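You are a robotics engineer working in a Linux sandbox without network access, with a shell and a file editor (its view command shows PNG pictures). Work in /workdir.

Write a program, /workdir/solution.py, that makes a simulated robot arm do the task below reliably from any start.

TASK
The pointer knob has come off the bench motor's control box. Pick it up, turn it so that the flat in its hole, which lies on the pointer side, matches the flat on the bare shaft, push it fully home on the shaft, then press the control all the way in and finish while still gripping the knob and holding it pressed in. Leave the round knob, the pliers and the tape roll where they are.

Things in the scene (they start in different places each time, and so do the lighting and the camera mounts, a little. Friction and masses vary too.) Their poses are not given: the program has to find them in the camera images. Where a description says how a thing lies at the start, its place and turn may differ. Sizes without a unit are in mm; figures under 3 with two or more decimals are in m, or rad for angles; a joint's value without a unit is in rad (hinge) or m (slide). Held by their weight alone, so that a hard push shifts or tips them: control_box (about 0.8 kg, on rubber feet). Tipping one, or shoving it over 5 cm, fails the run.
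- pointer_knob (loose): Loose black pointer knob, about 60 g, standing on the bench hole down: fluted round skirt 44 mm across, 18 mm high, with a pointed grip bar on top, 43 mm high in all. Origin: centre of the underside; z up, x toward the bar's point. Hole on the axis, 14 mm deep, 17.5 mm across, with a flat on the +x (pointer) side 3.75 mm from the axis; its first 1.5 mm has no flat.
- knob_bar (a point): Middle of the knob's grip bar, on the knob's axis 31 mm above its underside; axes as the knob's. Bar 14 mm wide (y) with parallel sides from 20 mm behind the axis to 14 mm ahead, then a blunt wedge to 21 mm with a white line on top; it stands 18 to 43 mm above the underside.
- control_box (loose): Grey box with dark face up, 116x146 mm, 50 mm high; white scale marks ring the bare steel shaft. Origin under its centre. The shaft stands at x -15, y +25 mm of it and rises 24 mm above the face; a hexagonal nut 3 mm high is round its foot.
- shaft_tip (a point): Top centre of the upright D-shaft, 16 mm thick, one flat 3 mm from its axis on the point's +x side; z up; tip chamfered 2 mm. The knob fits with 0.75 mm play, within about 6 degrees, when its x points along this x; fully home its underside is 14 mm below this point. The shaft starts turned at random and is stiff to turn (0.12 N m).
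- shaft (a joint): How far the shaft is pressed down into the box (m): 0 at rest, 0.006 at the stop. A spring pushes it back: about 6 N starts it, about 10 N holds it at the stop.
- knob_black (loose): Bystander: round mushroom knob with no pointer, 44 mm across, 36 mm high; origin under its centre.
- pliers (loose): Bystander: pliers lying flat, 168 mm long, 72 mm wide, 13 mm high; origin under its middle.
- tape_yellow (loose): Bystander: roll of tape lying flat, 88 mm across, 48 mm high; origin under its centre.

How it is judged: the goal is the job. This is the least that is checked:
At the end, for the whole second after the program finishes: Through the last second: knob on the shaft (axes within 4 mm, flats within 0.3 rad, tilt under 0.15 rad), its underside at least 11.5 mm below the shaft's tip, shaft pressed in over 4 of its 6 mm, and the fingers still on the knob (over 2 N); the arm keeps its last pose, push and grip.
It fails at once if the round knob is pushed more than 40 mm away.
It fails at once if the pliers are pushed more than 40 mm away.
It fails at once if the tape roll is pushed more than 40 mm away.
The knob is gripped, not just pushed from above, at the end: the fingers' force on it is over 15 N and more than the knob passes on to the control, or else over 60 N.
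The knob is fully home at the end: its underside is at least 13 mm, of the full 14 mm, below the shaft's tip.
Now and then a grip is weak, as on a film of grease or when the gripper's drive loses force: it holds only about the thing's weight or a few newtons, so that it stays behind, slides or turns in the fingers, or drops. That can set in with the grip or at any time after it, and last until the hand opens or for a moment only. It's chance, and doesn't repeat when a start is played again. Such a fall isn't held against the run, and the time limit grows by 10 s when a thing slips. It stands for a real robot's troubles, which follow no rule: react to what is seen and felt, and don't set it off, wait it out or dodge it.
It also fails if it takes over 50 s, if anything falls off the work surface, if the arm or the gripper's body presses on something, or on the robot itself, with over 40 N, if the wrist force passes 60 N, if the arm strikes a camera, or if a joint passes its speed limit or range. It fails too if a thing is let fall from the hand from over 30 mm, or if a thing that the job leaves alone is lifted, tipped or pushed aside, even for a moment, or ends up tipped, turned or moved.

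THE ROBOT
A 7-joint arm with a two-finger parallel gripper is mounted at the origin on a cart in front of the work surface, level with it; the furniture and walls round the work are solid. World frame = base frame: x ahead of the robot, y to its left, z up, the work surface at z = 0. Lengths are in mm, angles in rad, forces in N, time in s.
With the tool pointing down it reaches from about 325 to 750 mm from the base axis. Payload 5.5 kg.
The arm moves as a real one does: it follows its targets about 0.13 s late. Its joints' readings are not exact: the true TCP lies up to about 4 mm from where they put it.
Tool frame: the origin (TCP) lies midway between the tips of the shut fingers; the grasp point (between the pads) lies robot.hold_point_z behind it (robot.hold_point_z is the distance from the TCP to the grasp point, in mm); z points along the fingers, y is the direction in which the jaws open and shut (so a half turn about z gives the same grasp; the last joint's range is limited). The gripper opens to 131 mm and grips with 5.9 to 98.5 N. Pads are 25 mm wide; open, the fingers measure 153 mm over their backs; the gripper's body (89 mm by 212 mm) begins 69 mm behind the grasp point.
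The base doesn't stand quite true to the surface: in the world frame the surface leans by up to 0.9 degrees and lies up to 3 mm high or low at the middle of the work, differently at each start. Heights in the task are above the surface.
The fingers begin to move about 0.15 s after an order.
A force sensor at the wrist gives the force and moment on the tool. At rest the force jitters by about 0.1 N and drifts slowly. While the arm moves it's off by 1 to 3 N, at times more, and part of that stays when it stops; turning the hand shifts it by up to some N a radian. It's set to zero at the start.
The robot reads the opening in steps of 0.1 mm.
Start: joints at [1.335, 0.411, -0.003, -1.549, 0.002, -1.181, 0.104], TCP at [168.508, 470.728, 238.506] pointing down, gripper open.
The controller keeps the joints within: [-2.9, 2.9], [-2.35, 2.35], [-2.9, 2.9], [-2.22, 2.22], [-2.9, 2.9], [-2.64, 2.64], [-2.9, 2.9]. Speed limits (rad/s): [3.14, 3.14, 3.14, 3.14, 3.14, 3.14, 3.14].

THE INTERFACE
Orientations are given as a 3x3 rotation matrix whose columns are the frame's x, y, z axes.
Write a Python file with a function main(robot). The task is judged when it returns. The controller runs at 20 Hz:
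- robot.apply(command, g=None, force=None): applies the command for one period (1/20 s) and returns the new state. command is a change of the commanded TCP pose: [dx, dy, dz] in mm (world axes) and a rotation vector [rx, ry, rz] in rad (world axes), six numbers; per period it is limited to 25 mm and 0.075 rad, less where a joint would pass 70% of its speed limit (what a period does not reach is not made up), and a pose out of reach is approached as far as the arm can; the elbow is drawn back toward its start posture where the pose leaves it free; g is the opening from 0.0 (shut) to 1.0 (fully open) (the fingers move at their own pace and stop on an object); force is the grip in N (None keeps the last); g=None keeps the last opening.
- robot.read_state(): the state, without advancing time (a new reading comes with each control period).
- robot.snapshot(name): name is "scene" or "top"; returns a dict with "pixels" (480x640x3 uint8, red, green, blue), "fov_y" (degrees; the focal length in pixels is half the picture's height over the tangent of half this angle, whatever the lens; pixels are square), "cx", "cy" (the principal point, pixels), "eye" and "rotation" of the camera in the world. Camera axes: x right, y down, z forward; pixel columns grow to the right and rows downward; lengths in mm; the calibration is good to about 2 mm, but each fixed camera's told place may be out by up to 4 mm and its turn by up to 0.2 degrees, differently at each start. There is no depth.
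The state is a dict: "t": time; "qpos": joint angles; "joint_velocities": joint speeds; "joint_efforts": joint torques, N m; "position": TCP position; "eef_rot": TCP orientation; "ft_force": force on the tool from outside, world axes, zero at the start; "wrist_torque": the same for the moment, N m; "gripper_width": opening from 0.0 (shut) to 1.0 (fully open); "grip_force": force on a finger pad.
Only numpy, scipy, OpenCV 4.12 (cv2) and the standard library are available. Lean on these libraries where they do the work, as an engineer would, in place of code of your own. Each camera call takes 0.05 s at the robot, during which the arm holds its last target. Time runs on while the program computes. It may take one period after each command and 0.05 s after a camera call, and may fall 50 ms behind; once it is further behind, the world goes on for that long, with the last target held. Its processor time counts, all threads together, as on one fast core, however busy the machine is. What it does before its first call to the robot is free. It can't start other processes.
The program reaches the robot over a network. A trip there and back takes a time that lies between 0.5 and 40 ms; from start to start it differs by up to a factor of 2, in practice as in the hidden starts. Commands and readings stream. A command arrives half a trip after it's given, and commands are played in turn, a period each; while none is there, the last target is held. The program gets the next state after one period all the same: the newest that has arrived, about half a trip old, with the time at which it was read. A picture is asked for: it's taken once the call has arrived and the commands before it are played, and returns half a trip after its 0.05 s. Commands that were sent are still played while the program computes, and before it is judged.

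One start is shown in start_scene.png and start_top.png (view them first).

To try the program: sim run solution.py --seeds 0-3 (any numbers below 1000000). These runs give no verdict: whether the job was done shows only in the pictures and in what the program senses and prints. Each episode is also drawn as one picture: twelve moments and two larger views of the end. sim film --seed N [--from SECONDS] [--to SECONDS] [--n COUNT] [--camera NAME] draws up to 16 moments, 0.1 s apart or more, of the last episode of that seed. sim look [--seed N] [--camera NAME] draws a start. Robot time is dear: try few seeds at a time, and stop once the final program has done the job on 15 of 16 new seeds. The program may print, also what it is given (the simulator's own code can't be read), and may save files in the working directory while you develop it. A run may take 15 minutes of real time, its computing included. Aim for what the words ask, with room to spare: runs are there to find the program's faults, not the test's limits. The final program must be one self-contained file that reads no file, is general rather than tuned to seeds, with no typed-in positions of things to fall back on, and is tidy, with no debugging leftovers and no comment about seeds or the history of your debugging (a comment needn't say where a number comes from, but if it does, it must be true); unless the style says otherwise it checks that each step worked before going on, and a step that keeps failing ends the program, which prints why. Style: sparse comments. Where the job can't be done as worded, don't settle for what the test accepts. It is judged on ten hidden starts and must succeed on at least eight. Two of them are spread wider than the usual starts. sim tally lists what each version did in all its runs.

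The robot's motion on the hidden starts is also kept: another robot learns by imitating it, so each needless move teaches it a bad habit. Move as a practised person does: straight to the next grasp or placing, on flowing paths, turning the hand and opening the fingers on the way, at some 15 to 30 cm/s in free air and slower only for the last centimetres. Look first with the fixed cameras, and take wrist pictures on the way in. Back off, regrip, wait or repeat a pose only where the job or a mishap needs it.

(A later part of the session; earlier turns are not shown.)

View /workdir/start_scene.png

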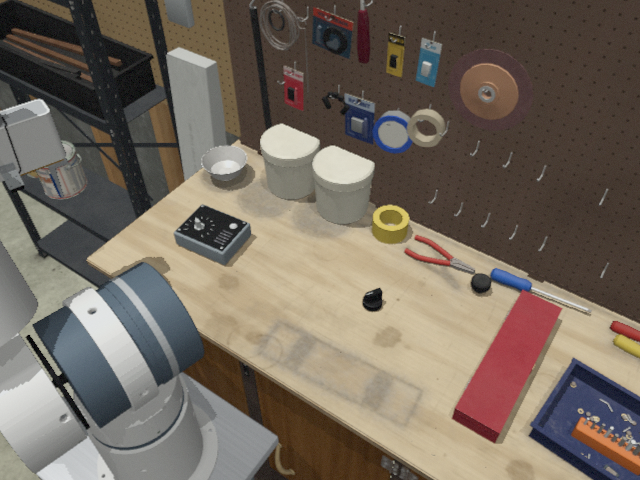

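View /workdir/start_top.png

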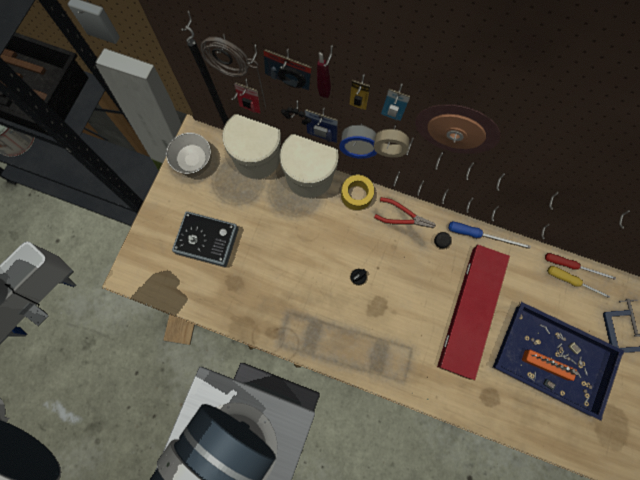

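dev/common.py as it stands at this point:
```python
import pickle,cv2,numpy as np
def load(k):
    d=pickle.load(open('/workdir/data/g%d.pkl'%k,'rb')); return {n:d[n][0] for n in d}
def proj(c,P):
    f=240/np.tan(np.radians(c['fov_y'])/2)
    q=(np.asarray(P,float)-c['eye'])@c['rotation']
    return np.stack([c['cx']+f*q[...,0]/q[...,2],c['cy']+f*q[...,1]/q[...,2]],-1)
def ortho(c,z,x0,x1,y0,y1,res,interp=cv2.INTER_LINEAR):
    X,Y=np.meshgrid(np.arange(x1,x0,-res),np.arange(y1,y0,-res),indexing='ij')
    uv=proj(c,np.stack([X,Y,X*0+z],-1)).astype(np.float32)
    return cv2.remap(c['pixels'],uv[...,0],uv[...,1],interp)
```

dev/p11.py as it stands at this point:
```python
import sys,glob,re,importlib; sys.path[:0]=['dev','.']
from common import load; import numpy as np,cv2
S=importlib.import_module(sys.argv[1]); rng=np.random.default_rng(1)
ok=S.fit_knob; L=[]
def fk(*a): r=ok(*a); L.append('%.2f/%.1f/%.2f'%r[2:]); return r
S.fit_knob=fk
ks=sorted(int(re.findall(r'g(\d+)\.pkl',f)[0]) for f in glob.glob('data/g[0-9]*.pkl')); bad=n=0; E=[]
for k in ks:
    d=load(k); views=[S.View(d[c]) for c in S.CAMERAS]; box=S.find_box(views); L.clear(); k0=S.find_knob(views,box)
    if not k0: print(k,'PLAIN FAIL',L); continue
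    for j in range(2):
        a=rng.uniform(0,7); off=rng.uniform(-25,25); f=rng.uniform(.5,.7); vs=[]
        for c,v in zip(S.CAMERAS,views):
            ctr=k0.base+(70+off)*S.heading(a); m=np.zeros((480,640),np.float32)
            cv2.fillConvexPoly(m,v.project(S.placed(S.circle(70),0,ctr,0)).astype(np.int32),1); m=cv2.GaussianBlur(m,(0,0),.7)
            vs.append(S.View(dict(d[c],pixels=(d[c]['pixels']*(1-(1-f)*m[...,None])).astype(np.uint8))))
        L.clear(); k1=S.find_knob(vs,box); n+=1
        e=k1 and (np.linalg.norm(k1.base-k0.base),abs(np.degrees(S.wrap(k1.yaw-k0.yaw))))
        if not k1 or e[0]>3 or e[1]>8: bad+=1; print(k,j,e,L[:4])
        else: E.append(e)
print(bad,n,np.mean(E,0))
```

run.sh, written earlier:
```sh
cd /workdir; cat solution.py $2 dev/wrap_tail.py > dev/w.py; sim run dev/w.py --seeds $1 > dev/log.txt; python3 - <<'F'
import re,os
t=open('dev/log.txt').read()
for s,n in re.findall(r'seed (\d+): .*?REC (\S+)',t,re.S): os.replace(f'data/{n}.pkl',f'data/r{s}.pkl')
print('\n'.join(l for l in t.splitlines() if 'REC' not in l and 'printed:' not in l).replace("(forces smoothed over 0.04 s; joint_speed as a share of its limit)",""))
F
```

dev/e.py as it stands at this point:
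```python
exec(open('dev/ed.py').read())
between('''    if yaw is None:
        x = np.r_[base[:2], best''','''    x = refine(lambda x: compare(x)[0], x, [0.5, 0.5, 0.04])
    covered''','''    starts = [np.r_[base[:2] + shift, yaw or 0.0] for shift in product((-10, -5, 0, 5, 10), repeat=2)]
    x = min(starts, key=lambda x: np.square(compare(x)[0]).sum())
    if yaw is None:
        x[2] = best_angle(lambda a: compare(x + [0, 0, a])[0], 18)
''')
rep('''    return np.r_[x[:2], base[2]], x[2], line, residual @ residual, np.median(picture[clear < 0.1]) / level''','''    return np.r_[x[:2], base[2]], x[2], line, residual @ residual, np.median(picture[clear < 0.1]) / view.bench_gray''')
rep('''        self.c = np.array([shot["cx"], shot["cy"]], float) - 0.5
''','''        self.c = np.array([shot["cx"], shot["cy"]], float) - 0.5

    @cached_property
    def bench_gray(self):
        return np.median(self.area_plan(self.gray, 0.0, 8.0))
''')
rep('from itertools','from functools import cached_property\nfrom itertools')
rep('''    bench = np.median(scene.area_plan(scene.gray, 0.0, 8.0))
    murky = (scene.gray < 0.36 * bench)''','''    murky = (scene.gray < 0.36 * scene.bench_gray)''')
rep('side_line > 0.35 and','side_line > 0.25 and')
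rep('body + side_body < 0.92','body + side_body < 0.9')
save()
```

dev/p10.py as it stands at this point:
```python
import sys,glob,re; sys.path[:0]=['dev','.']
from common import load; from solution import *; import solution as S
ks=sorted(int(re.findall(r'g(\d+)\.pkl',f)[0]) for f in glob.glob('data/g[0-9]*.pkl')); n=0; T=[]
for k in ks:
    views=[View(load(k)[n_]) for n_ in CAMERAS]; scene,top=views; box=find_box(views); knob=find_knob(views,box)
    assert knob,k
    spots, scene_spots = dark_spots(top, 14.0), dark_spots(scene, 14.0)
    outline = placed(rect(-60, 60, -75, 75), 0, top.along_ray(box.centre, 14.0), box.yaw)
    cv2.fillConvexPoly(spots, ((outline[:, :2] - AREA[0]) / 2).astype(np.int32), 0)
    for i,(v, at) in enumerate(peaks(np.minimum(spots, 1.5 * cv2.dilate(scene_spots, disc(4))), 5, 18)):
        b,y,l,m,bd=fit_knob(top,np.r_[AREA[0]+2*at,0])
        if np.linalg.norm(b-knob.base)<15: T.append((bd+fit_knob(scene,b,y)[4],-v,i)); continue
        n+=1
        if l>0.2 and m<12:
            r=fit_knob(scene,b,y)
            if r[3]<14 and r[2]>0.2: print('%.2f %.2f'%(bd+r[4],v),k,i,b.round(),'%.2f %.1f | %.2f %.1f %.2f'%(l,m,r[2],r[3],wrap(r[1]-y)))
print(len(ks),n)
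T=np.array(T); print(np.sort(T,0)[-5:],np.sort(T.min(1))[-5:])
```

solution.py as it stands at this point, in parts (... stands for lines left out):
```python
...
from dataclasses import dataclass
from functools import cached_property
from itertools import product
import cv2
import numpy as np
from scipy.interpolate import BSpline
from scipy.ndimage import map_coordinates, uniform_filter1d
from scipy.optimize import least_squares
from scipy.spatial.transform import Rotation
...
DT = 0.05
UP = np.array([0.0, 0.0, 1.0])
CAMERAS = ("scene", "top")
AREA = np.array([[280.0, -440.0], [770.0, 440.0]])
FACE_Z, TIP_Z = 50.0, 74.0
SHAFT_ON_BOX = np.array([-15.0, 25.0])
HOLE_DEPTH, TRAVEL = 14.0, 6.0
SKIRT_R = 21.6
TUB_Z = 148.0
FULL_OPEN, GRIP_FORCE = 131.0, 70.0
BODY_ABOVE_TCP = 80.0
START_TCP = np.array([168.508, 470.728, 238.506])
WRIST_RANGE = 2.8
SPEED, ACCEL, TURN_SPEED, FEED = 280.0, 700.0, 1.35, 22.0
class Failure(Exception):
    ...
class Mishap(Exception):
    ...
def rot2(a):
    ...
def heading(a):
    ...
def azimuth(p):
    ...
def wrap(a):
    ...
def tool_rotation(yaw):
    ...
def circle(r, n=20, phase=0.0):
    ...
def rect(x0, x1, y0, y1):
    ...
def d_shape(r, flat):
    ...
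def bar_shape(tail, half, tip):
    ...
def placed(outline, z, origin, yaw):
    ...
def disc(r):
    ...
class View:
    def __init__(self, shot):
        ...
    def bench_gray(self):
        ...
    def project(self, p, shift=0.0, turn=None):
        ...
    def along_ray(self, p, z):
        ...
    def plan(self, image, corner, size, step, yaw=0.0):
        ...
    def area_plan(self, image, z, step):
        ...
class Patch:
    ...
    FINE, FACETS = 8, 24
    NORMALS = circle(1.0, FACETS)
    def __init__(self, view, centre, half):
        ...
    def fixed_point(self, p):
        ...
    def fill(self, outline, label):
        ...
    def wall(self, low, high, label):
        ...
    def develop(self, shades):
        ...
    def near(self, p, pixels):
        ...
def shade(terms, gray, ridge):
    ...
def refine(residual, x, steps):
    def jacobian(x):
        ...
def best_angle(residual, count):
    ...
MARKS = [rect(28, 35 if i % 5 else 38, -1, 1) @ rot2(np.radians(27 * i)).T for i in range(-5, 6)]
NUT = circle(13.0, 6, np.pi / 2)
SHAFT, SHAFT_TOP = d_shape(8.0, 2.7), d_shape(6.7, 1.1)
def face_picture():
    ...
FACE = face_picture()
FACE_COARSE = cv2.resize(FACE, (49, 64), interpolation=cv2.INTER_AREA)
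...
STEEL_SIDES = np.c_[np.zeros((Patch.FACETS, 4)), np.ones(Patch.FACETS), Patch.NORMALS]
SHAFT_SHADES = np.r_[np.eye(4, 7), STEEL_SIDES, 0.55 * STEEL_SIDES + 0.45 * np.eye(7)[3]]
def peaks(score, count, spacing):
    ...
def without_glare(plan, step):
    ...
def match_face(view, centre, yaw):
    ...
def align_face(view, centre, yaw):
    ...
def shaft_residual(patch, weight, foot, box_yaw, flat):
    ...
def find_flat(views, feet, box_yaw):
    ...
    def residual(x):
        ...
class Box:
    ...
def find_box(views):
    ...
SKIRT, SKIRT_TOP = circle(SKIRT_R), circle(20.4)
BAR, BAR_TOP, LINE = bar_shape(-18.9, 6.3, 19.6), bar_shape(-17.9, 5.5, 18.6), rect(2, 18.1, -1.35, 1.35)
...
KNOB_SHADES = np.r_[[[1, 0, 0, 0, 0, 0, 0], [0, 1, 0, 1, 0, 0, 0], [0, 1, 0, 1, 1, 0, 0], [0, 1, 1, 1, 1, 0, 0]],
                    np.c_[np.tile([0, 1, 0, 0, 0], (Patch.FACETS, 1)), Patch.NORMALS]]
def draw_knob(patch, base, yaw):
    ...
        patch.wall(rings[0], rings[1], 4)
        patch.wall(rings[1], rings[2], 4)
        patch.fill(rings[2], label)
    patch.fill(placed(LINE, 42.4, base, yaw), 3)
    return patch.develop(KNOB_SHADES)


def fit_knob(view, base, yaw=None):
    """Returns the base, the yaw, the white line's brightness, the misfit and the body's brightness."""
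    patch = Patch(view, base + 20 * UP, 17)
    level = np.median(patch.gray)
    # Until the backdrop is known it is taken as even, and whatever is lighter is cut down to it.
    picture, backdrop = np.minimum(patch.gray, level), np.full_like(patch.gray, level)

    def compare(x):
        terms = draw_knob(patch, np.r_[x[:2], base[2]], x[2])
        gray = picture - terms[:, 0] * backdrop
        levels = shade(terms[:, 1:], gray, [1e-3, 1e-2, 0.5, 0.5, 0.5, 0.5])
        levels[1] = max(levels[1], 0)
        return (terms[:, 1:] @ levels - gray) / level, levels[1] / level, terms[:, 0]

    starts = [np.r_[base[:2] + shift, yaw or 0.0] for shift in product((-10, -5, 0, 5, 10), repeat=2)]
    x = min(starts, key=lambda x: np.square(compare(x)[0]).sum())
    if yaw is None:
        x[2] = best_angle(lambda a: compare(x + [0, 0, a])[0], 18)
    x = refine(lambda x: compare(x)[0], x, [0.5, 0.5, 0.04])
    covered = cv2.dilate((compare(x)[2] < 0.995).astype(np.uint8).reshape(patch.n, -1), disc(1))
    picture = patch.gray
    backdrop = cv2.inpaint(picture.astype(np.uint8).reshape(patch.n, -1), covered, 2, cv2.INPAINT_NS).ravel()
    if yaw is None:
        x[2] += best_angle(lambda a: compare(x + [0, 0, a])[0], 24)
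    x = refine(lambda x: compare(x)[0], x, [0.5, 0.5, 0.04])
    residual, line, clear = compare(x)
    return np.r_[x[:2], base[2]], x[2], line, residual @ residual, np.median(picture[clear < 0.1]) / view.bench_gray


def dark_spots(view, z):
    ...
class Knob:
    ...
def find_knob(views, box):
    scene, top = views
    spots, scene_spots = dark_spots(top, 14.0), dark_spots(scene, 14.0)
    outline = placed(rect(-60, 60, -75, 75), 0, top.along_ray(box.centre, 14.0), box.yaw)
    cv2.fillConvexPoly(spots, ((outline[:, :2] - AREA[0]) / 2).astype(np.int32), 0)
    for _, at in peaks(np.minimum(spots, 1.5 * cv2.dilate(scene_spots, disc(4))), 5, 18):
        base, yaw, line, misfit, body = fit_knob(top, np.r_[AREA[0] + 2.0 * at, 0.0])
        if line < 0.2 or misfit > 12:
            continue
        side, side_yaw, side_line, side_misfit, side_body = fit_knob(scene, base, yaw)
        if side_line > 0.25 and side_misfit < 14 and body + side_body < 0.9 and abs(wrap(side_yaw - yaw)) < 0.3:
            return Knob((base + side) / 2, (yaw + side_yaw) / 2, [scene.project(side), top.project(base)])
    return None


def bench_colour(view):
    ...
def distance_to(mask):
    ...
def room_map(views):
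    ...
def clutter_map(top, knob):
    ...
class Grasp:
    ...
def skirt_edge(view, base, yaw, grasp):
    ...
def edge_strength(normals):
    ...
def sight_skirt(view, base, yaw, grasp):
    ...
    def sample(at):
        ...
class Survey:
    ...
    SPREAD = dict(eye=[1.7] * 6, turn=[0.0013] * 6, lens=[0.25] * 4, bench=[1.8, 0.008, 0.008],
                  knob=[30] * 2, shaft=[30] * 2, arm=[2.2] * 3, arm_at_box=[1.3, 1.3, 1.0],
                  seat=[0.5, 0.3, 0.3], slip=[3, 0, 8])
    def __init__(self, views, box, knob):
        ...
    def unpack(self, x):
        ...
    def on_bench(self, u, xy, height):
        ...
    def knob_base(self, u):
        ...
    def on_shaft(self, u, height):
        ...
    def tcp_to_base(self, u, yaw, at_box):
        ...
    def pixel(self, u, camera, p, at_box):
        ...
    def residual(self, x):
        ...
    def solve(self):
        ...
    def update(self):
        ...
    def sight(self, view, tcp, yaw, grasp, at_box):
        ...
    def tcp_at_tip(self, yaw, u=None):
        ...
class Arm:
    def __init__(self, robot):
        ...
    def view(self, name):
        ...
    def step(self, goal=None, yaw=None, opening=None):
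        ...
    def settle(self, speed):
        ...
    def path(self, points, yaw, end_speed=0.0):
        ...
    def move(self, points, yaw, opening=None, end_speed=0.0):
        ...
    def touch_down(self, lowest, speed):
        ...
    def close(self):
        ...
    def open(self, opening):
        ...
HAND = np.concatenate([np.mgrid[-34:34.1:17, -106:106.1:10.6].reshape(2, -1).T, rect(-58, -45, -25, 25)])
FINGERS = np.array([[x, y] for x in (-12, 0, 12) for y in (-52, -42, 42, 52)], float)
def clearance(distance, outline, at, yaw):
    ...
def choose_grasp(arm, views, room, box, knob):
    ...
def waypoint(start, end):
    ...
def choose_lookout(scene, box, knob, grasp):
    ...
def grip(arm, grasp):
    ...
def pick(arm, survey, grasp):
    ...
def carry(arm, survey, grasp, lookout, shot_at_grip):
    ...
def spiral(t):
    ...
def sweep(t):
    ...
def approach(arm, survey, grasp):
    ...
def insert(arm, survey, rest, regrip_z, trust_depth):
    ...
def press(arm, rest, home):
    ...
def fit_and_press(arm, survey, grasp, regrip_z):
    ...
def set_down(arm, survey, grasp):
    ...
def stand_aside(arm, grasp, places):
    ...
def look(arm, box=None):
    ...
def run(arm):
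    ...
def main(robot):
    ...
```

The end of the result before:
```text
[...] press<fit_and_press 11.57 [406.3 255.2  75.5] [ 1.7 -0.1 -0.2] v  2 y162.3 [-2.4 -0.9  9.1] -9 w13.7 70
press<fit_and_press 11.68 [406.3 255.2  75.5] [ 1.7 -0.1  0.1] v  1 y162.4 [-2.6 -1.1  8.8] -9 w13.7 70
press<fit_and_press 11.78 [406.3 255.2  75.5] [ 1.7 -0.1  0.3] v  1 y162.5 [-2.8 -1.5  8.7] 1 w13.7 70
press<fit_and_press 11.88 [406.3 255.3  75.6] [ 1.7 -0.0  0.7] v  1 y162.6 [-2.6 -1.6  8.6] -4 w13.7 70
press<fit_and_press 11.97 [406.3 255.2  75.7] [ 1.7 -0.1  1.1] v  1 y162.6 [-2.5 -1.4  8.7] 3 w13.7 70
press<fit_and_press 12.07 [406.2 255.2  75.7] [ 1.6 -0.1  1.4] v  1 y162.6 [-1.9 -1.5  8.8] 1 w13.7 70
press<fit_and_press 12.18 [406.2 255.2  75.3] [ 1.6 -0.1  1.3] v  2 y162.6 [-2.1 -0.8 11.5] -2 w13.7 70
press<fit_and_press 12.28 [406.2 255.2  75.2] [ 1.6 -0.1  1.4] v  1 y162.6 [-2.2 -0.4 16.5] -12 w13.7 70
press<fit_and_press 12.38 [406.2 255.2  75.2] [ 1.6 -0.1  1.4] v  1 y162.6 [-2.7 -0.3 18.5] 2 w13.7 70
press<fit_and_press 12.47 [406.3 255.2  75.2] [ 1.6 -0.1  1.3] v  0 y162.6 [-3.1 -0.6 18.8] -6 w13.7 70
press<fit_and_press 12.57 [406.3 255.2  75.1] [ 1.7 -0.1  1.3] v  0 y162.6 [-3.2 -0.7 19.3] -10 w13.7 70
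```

```bash
cd /workdir; for s in 666 613; do sim run solution.py --seeds $s | sed 's/(forces.*limit)//' | grep -v 'printed'; done
```

```text
seed 666: ran (12.43 s, 0.6 s of it while the program computed)
  peaks : {'wrist_N': 21.08, 'joint_speed': 0.54}
    Done: the knob is home (about 13 mm down the shaft) and the control is held 6.5 mm in, with a push of 20 N and a grip of 70 N.
seed 666 drawn, picture: /workdir/pics/film_250_666.png
1 run
seed 613: ran (33.24 s, 0.68 s of it while the program computed)
  peaks : {'wrist_N': 18.52, 'joint_speed': 0.5}
    At 17.1 s the grip or the push did not hold; gripping anew on the shaft.
    At 18.6 s no firm grip on the knob, the fingers being 10 mm apart.
    At 28.6 s the grip or the push did not hold; gripping anew on the shaft.
    Done: the knob is home (flats felt to engage) and the control is held 5.8 mm in, with a push of 19 N and a grip of 70 N.
seed 613 drawn, picture: /workdir/pics/film_251_613.png
1 run
```

View /workdir/pics/film_251_613.png

```bash
cd /workdir; sim film --seed 613 --from 7 --to 22 --n 16 --camera scene;  sim film --seed 613 --from 22 --to 33 --n 16 --camera scene; bash dev/run.sh 613 dev/dbg.py
```

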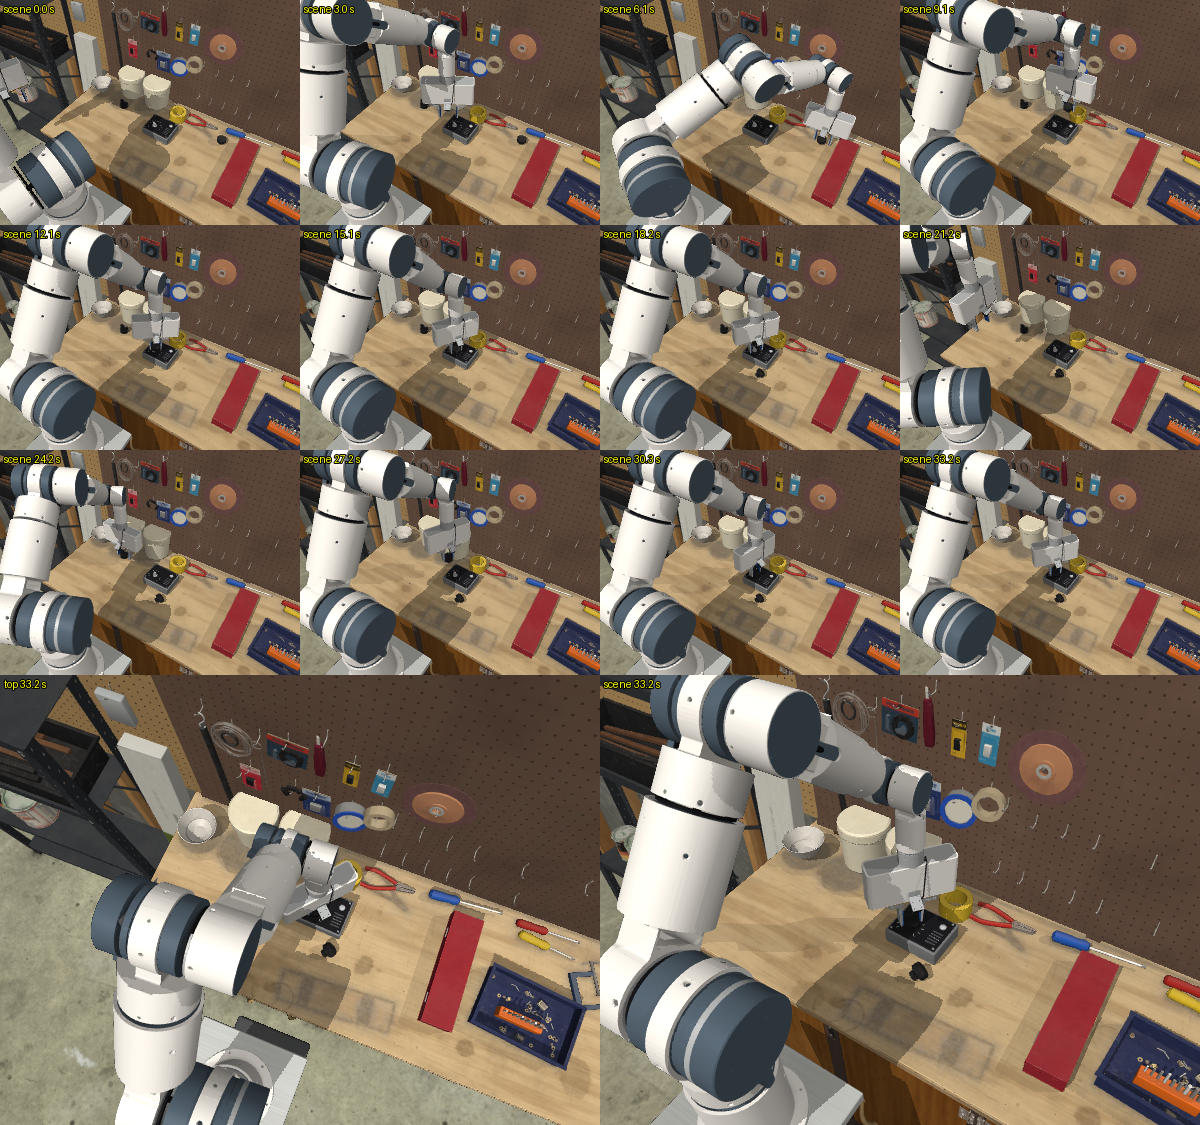

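```text
picture: /workdir/pics/part_3_613.png
picture: /workdir/pics/part_4_613.png
seed 613: ran (30.98 s, 0.67 s of it while the program computed)
  peaks : {'wrist_N': 16.99, 'joint_speed': 0.5}
    t 9.6 w 41.0 sight [False, True] misfit 19.0 False [545.55 -27.52  71.7 ] flat -27
    t 15.1 home at [-9.96 -9.79 -6.36] twist 33 touch [1.15 1.57 6.4 ]
    At 17.1 s the grip or the push did not hold; gripping anew on the shaft.
    At 18.6 s no firm grip on the knob, the fingers being 10 mm apart.
    t 27.0 w 41.0 sight [False, True] misfit 4.0 False [547.15 -26.8   77.3 ] flat -30
    t 29.3 home at [ -1.44   0.3  -12.9 ] twist 9 touch [-0.07  0.   -0.55]
    Done: the knob is home (about 13 mm down the shaft) and the control is held 5.9 mm in, with a push of 18 N and a grip of 70 N.
seed 613 drawn, picture: /workdir/pics/film_252_613.png
1 run
```

```bash
cd /workdir; cat > dev/p12.py <<'E'
import sys,glob,re,pickle; sys.path[:0]=['dev','.']
from common import load; from solution import *
ks=sorted(int(re.findall(r'g(\d+)\.pkl',f)[0]) for f in glob.glob('data/g[0-9]*.pkl')); out={}
for k in ks[int(sys.argv[1])::4]:
    views=[View(load(k)[n_]) for n_ in CAMERAS]; scene,top=views; box=find_box(views)
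    spots, scene_spots = dark_spots(top, 14.0), dark_spots(scene, 14.0)
    outline = placed(rect(-60, 60, -75, 75), 0, top.along_ray(box.centre, 14.0), box.yaw)
    cv2.fillConvexPoly(spots, ((outline[:, :2] - AREA[0]) / 2).astype(np.int32), 0); out[k]=[]
    for i,(v, at) in enumerate(peaks(np.minimum(spots, 1.5 * cv2.dilate(scene_spots, disc(4))), 3, 18)):
        a=fit_knob(top,np.r_[AREA[0]+2*at,0]); out[k].append((v,a,fit_knob(scene,a[0],a[1])))
pickle.dump(out,open('data/c%s.pk'%sys.argv[1],'wb'))
E
export OMP_NUM_THREADS=1; for i in 0 1 2 3; do python3 dev/p12.py $i & done; wait
cat > dev/p13.py <<'E'
import sys,pickle; sys.path[:0]=['dev','.']
from common import load; from solution import *
np.set_printoptions(precision=2,suppress=True,linewidth=200)
C={}; [C.update(pickle.load(open('data/c%d.pk'%i,'rb'))) for i in range(4)]
T=[];R=[];ims=[]
for k,c in C.items():
    two=sorted(c[:2],key=lambda r:-r[1][2])
    for L,(v,a,b) in zip((T,R),two): L.append([k,v,*a[2:],*b[2:],abs(wrap(a[1]-b[1])),*a[0][:2]])
T,R=np.array(T),np.array(R)
print('true, lowest line\n',T[np.argsort(T[:,2])[:8]]); print('true lowest side line\n',T[np.argsort(T[:,5])[:5]]);print('true highest side misfit\n',T[np.argsort(-T[:,6])[:5]])
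print('round, highest line\n',R[np.argsort(-R[:,2])[:10]]); print(np.percentile(R[:,6],[0,5,25,50]), np.percentile(R[:,5],[50,75,95,100]))
for r in list(R[np.argsort(-R[:,2])[:5]])+list(T[np.argsort(T[:,2])[:5]]):
    d=load(int(r[0])); ims.append(np.vstack([Patch(View(d[n]),np.r_[r[-2:],20],17).gray.reshape(35,35) for n in CAMERAS]))
cv2.imwrite('pics/b.png',cv2.resize(np.clip(np.hstack(ims)*1.4,0,255).astype(np.uint8),None,fx=5,fy=5,interpolation=cv2.INTER_NEAREST))
E
python3 dev/p13.py
```

View /workdir/pics/b.png

```text
true, lowest line
 [[ 414.      0.83    0.39    0.68    0.42    0.86    2.06    0.16    0.05  499.61 -125.66]
 [  15.      0.77    0.48    1.26    0.42    0.95    3.54    0.16    0.03  469.78 -182.9 ]
 [ 423.      0.92    0.51    1.1     0.34    0.79    1.46    0.33    0.06  583.94 -158.  ]
 [ 662.      0.87    0.51    1.12    0.37    0.93    2.62    0.16    0.03  584.   -154.75]
 [ 619.      1.18    0.51    2.03    0.25    0.93    2.36    0.17    0.05  405.03 -178.63]
 [ 623.      1.11    0.52    0.97    0.27    0.78    1.21    0.38    0.06  443.57 -231.48]
 [ 432.      0.8     0.52    0.99    0.41    1.1     3.4     0.16    0.05  422.67 -142.38]
 [   6.      0.87    0.53    0.93    0.35    0.82    1.41    0.35    0.    621.12 -134.42]]
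true lowest side line
 [[ 422.      1.15    1.29    1.53    0.19    0.6     0.61    0.38    0.03  569.57  281.81]
 [ 410.      1.29    0.86    0.86    0.2     0.61    0.85    0.39    0.05  606.19 -222.83]
 [ 608.      0.85    0.56    1.18    0.37    0.62    1.46    0.35    0.01  511.31   94.99]
 [ 656.      1.28    1.23    2.51    0.16    0.62    2.49    0.39    0.02  536.91  135.47]
 [ 448.      1.29    0.95    1.3     0.19    0.65    1.13    0.39    0.03  525.85 -235.72]]
true highest side misfit
 [[ 647.      0.74    1.25    0.58    0.27    0.95    6.93    0.36    0.03  611.93  -78.7 ]
 [ 513.      0.99    0.74    3.09    0.32    1.69    6.86    0.19    0.06  511.8   226.06]
 [ 218.      1.33    1.04    1.77    0.13    1.51    6.02    0.14    0.03  381.02 -243.2 ]
 [ 203.      1.3     1.32    2.92    0.17    1.01    4.79    0.21    0.11  409.86 -195.9 ]
 [ 223.      1.31    1.66    3.29    0.14    1.79    4.61    0.19    0.03  600.21  274.4 ]]
round, highest line
 [[ 613.      1.08    0.26    2.61    0.31    0.94    8.61    0.38    0.04  660.37 -342.45]
 [ 627.      1.02    0.15    2.47    0.34    0.75    6.71    0.39    0.15  669.85 -337.52]
 [ 636.      1.18    0.13    8.35    0.28    0.91    7.63    0.42    0.58  662.25 -313.87]
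 [ 655.      1.16    0.13   12.47    0.28    0.     16.51    0.33    0.    680.37 -356.14]
 [ 643.      0.92    0.11    2.81    0.27    0.     10.09    0.35    0.73  674.36 -367.85]
 [ 421.      1.12    0.1     9.09    0.28    0.     15.39    0.33    0.52  684.41 -365.15]
 [ 417.      0.89    0.1     1.79    0.38    1.02   11.31    0.39    0.09  646.67 -353.36]
 [ 439.      1.14    0.08    2.87    0.27    0.07    9.78    0.37    0.57  674.65 -350.31]
 [ 630.      0.89    0.08    2.67    0.35    0.08   13.47    0.34    0.36  656.65 -333.28]
 [ 434.      1.12    0.08    4.21    0.28    0.27   26.91    0.34    0.33  664.6  -356.24]]
[ 4.47  6.12  8.82 11.51] [0.04 0.27 1.02 1.72]
```

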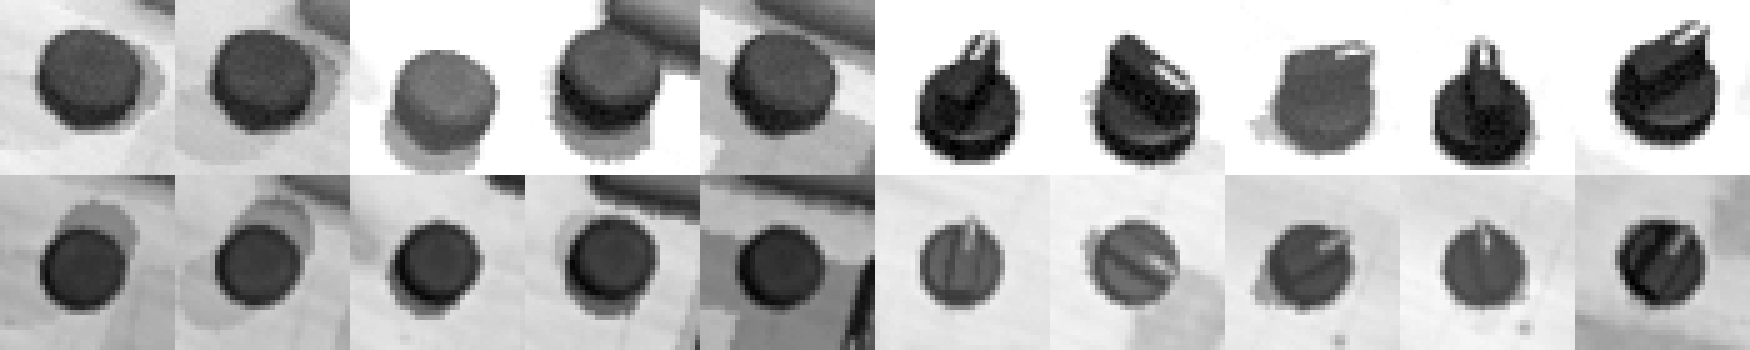

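```bash
cd /workdir; cat > dev/p14.py <<'E'
import sys,pickle; sys.path[:0]=['dev','.']
from common import load; from solution import *
np.set_printoptions(precision=2,suppress=True,linewidth=200)
C={}; [C.update(pickle.load(open('data/c%d.pk'%i,'rb'))) for i in range(4)]
def ridge(view,base,yaw,w,x1):
    grid=np.array([[x,y] for y in (-w,0,w) for x in np.linspace(4,x1,5)])
    u,v=view.project(placed(grid,42.4,base,yaw)).T
    l,m,r=map_coordinates(view.gray,[v,u],order=1).reshape(3,-1).mean(1)
    return (m-max(l,r))/(m+10)
V={k:[View(load(k)[n]) for n in CAMERAS] for k in C}
for w,x1 in ((4.5,12),(4,12),(4,14),(3.5,14)):
    T=[];R=[]
    for k,c in C.items():
        s,t=V[k]
        rows=sorted(c[:2],key=lambda r:-r[1][2])+[r for r in c[2:]]
        for i,(v,a,b) in enumerate(rows):
            if i and np.linalg.norm(a[0]-rows[0][1][0])<15: continue
            (R if i else T).append([ridge(t,a[0],a[1],w,x1),ridge(s,b[0],b[1],w,x1)])
    T,R=np.array(T),np.array(R)
    print(w,x1,'true',np.sort(T[:,0])[:4],np.sort(T[:,1])[:4],np.sort(T.sum(1))[:4],'other',np.sort(R[:,0])[-4:],np.sort(R[:,1])[-4:],np.sort(R.sum(1))[-4:],np.sort(R.min(1))[-4:])
E
python3 dev/p14.py
```

```text
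4.5 12 true [0.29 0.31 0.32 0.33] [0.1  0.1  0.1  0.11] [0.48 0.51 0.52 0.55] other [0.17 0.36 0.4  0.49] [0.2  0.24 0.29 0.32] [0.27 0.4  0.49 0.69] [0.02 0.04 0.17 0.2 ]
4 12 true [0.24 0.27 0.28 0.29] [0.09 0.12 0.12 0.13] [0.45 0.5  0.5  0.51] other [0.15 0.3  0.38 0.45] [0.14 0.21 0.26 0.29] [0.24 0.37 0.42 0.52] [0.02 0.02 0.07 0.13]
4 14 true [0.24 0.26 0.28 0.28] [0.08 0.09 0.11 0.11] [0.39 0.47 0.5  0.5 ] other [0.11 0.28 0.36 0.44] [0.14 0.14 0.26 0.34] [0.17 0.35 0.45 0.54] [0.03 0.05 0.11 0.11]
3.5 14 true [0.18 0.22 0.23 0.25] [0.04 0.11 0.11 0.13] [0.34 0.39 0.42 0.44] other [0.08 0.21 0.32 0.39] [0.12 0.12 0.22 0.3 ] [0.16 0.31 0.35 0.37] [0.   0.01 0.03 0.08]
```

```bash
cd /workdir; sed -i 's/+\[r for r in c\[2:\]\]//; s/for w,x1 in .*/for w,x1 in ((4.5,12),):/' dev/p14.py; python3 dev/p14.py
cat > dev/e.py <<'E'
exec(open('dev/ed.py').read())
rep('''def fit_knob(view, base, yaw=None):
    """Returns the base, the yaw, the white line's brightness, the misfit and the body's brightness."""
''','''def line_contrast(view, base, yaw):
    """How much lighter the pointer's line is than the bar on both sides of it."""
    strips = np.array([[x, y] for y in (-4.5, 0, 4.5) for x in range(4, 13, 2)])
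    pixels = view.project(placed(strips, 42.4, base, yaw))
    right, line, left = map_coordinates(view.gray, pixels.T[::-1], order=1).reshape(3, -1).mean(1)
    return (line - max(left, right)) / (line + 10)


def fit_knob(view, base, yaw=None):
    """Returns the base, the yaw, the white line's contrast, the misfit and the body's brightness."""
''')
rep("return (terms[:, 1:] @ levels - gray) / level, levels[1] / level, terms[:, 0]","return (terms[:, 1:] @ levels - gray) / level, terms[:, 0]")
rep("compare(x)[2] < 0.995","compare(x)[1] < 0.995")
rep('''    residual, line, clear = compare(x)
    return np.r_[x[:2], base[2]], x[2], line, residual @ residual, np.median(picture[clear < 0.1]) / view.bench_gray''',
'''    residual, clear = compare(x)
    base, body = np.r_[x[:2], base[2]], np.median(picture[clear < 0.1]) / view.bench_gray
    return base, x[2], line_contrast(view, base, x[2]), residual @ residual, body''')
rep('line < 0.2 or','line < 0.16 or')
rep('side_line > 0.25 and','side_line > 0.0 and')
save()
E
python3 dev/e.py; export OMP_NUM_THREADS=1; for i in 0 1 2 3; do python3 dev/p12.py $i & done; wait; python3 dev/p13.py; python3 dev/p10.py > dev/oa &  python3 dev/p11.py solution > dev/ob; wait; cat dev/oa dev/ob
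```

```text
4.5 12 true [0.29 0.31 0.32 0.33] [0.1  0.1  0.1  0.11] [0.48 0.51 0.52 0.55] other [0.04 0.05 0.05 0.06] [0.1  0.15 0.24 0.29] [0.09 0.1  0.25 0.27] [0.01 0.01 0.01 0.02]
true, lowest line
 [[ 608.      0.85    0.29    1.18    0.37    0.39    1.46    0.35    0.01  511.31   94.99]
 [   6.      0.87    0.31    0.93    0.35    0.25    1.41    0.35    0.    621.12 -134.42]
 [ 414.      0.83    0.32    0.68    0.42    0.44    2.06    0.16    0.05  499.61 -125.66]
 [ 439.      0.76    0.33    1.81    0.44    0.52    0.94    0.34    0.1   494.8  -140.69]
 [ 629.      0.92    0.34    0.67    0.32    0.33    2.02    0.15    0.03  588.93 -187.39]
 [ 224.      0.84    0.35    1.32    0.36    0.24    3.37    0.13    0.02  574.84   88.51]
 [ 612.      0.91    0.35    2.64    0.32    0.16    2.68    0.38    0.09  486.34  125.13]
 [  15.      0.77    0.36    1.26    0.42    0.4     3.54    0.16    0.03  469.78 -182.9 ]]
true lowest side line
 [[449.     0.84   0.38   1.79   0.37   0.1    1.57   0.39   0.02 492.57 213.74]
 [656.     1.28   0.59   2.51   0.16   0.1    2.49   0.39   0.02 536.91 135.47]
 [628.     0.76   0.41   0.52   0.41   0.1    0.7    0.43   0.02 464.8  128.81]
 [661.     1.27   0.57   1.79   0.15   0.11   0.94   0.38   0.07 417.55 277.97]
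 [434.     1.05   0.53   2.69   0.27   0.11   2.44   0.17   0.16 478.72 176.49]]
true highest side misfit
 [[ 647.      0.74    0.48    0.58    0.27    0.27    6.93    0.36    0.03  611.93  -78.7 ]
 [ 513.      0.99    0.47    3.09    0.32    0.32    6.86    0.19    0.06  511.8   226.06]
 [ 218.      1.33    0.61    1.77    0.13    0.59    6.02    0.14    0.03  381.02 -243.2 ]
 [ 203.      1.3     0.6     2.92    0.17    0.63    4.79    0.21    0.11  409.86 -195.9 ]
 [ 223.      1.31    0.6     3.29    0.14    0.56    4.61    0.19    0.03  600.21  274.4 ]]
round, highest line
 [[  14.      1.1     0.06    8.1     0.28   -0.39    6.73    0.43    0.11  662.73 -357.86]
 [ 424.      1.12    0.05    1.73    0.27    0.02   23.91    0.34    0.24  673.   -368.7 ]
 [ 646.      0.97    0.05    2.9     0.33   -0.12   13.47    0.34    0.52  686.09 -357.2 ]
 [ 439.      1.14    0.04    2.87    0.27   -0.08    9.78    0.37    0.57  674.65 -350.31]
 [ 652.      1.06    0.04    4.27    0.28   -0.46    6.34    0.44    0.51  658.81 -356.78]
 [ 204.      1.11    0.04    2.6     0.29   -0.22   14.22    0.34    0.34  684.86 -372.53]
 [ 227.      0.87    0.04    5.34    0.36   -0.03    7.29    0.35    0.64  672.06 -360.45]
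 [ 411.      1.13    0.03    2.75    0.3    -0.11   21.45    0.37    0.01  650.78 -352.48]
 [ 427.      1.1     0.03    4.24    0.27   -0.19   14.21    0.33    0.25  681.33 -366.69]
 [ 412.      1.13    0.02    5.16    0.27   -0.09    5.48    0.44    0.3   681.96 -361.84]]
[ 4.47  6.12  8.82 11.51] [-0.08 -0.02  0.04  0.29]
169 674
[[ 0.78575033 -0.76177728  1.        ]
 [ 0.80004615 -0.75545591  1.        ]
 [ 0.80096376 -0.73577404  1.        ]
 [ 0.82454169 -0.60922682  3.        ]
 [ 0.84144777 -0.59552056  4.        ]] [-0.76177728 -0.75545591 -0.73577404 -0.60922682 -0.59552056]
9 1 None ['0.11/3.1/0.16', '-0.03/4.8/0.29', '-0.01/22.5/0.19', '-0.09/12.9/0.48']
15 1 None ['0.00/3.9/0.38', '-0.04/5.1/0.26', '-0.62/8.1/0.50', '-0.09/10.2/0.54']
213 0 None ['-0.01/4.8/0.36', '0.07/2.8/0.28', '-0.01/17.5/0.29', '0.15/10.3/0.37']
229 1 None ['0.01/1.2/0.34', '-0.03/4.1/0.24', '-0.14/12.8/0.25', '-0.02/6.2/0.56']
301 0 None ['0.57/6.0/0.07', '-0.17/6.5/0.39', '-0.05/2.2/0.29', '-0.03/25.0/0.52']
418 0 None ['0.01/5.2/0.29', '0.49/3.3/0.17', '-0.12/2.8/0.20', '-0.04/12.8/0.49']
425 0 None ['-0.02/1.7/0.40', '-0.00/6.8/0.21', '-0.22/3.0/0.53', '-0.00/3.3/0.54']
434 1 None ['-0.11/4.2/0.28', '0.49/3.1/0.27', '-0.05/7.3/0.15', '-0.12/9.6/0.51']
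513 1 None ['-0.01/3.6/0.38', '-0.12/8.9/0.28', '-0.07/19.5/0.57', '-0.02/5.6/0.48']
605 0 None ['-0.04/5.5/0.37', '-0.02/5.5/0.18', '-0.02/5.9/0.47', '-0.22/7.8/0.53']
612 1 None ['0.00/6.3/0.35', '-0.33/7.5/0.22', '-0.01/17.7/0.53', '-0.01/6.5/0.53']
617 0 None ['0.00/4.0/0.35', '0.11/4.0/0.25', '-0.10/4.0/0.44', '-0.03/6.4/0.46']
644 1 None ['0.54/5.2/0.17', '0.43/15.2/0.25', '-0.01/10.2/0.30', '-0.04/6.2/0.43']
647 0 None ['-0.02/1.8/0.39', '0.47/1.5/0.25', '-0.25/11.1/0.35', '-0.00/14.4/0.57']
663 0 None ['-0.01/4.2/0.20', '-0.00/4.4/0.43', '-0.03/3.7/0.71', '0.03/10.8/0.32']
663 1 None ['-0.05/4.6/0.24', '-0.00/4.4/0.43', '-0.03/3.7/0.71', '-0.22/11.1/0.43']
667 1 None ['-0.00/7.9/0.39', '-0.12/4.8/0.36', '-0.10/11.0/0.55', '-0.01/4.4/0.49']
17 338 [0.22381631 0.75819105]
```

```bash
cd /workdir; sed -i 's/l>0.2 and m<12/l>0.1 and m<12/; s/r\[3\]<14 and r\[2\]>0.2/r[3]<20 and r[2]>-0.1/' dev/p10.py; OMP_NUM_THREADS=1 python3 dev/p10.py
```

```text
0.74 0.60 6 2 [ 709. -365.    0.] 0.14 7.9 | -0.03 7.4 0.07
0.70 0.63 213 3 [ 706. -357.    0.] 0.15 10.3 | 0.03 14.2 -0.37
169 674
[[ 0.78575033 -0.76177728  1.        ]
 [ 0.80004615 -0.75545591  1.        ]
 [ 0.80096376 -0.73577404  1.        ]
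 [ 0.82454169 -0.60922682  3.        ]
 [ 0.84144777 -0.59552056  4.        ]] [-0.76177728 -0.75545591 -0.73577404 -0.60922682 -0.59552056]
```

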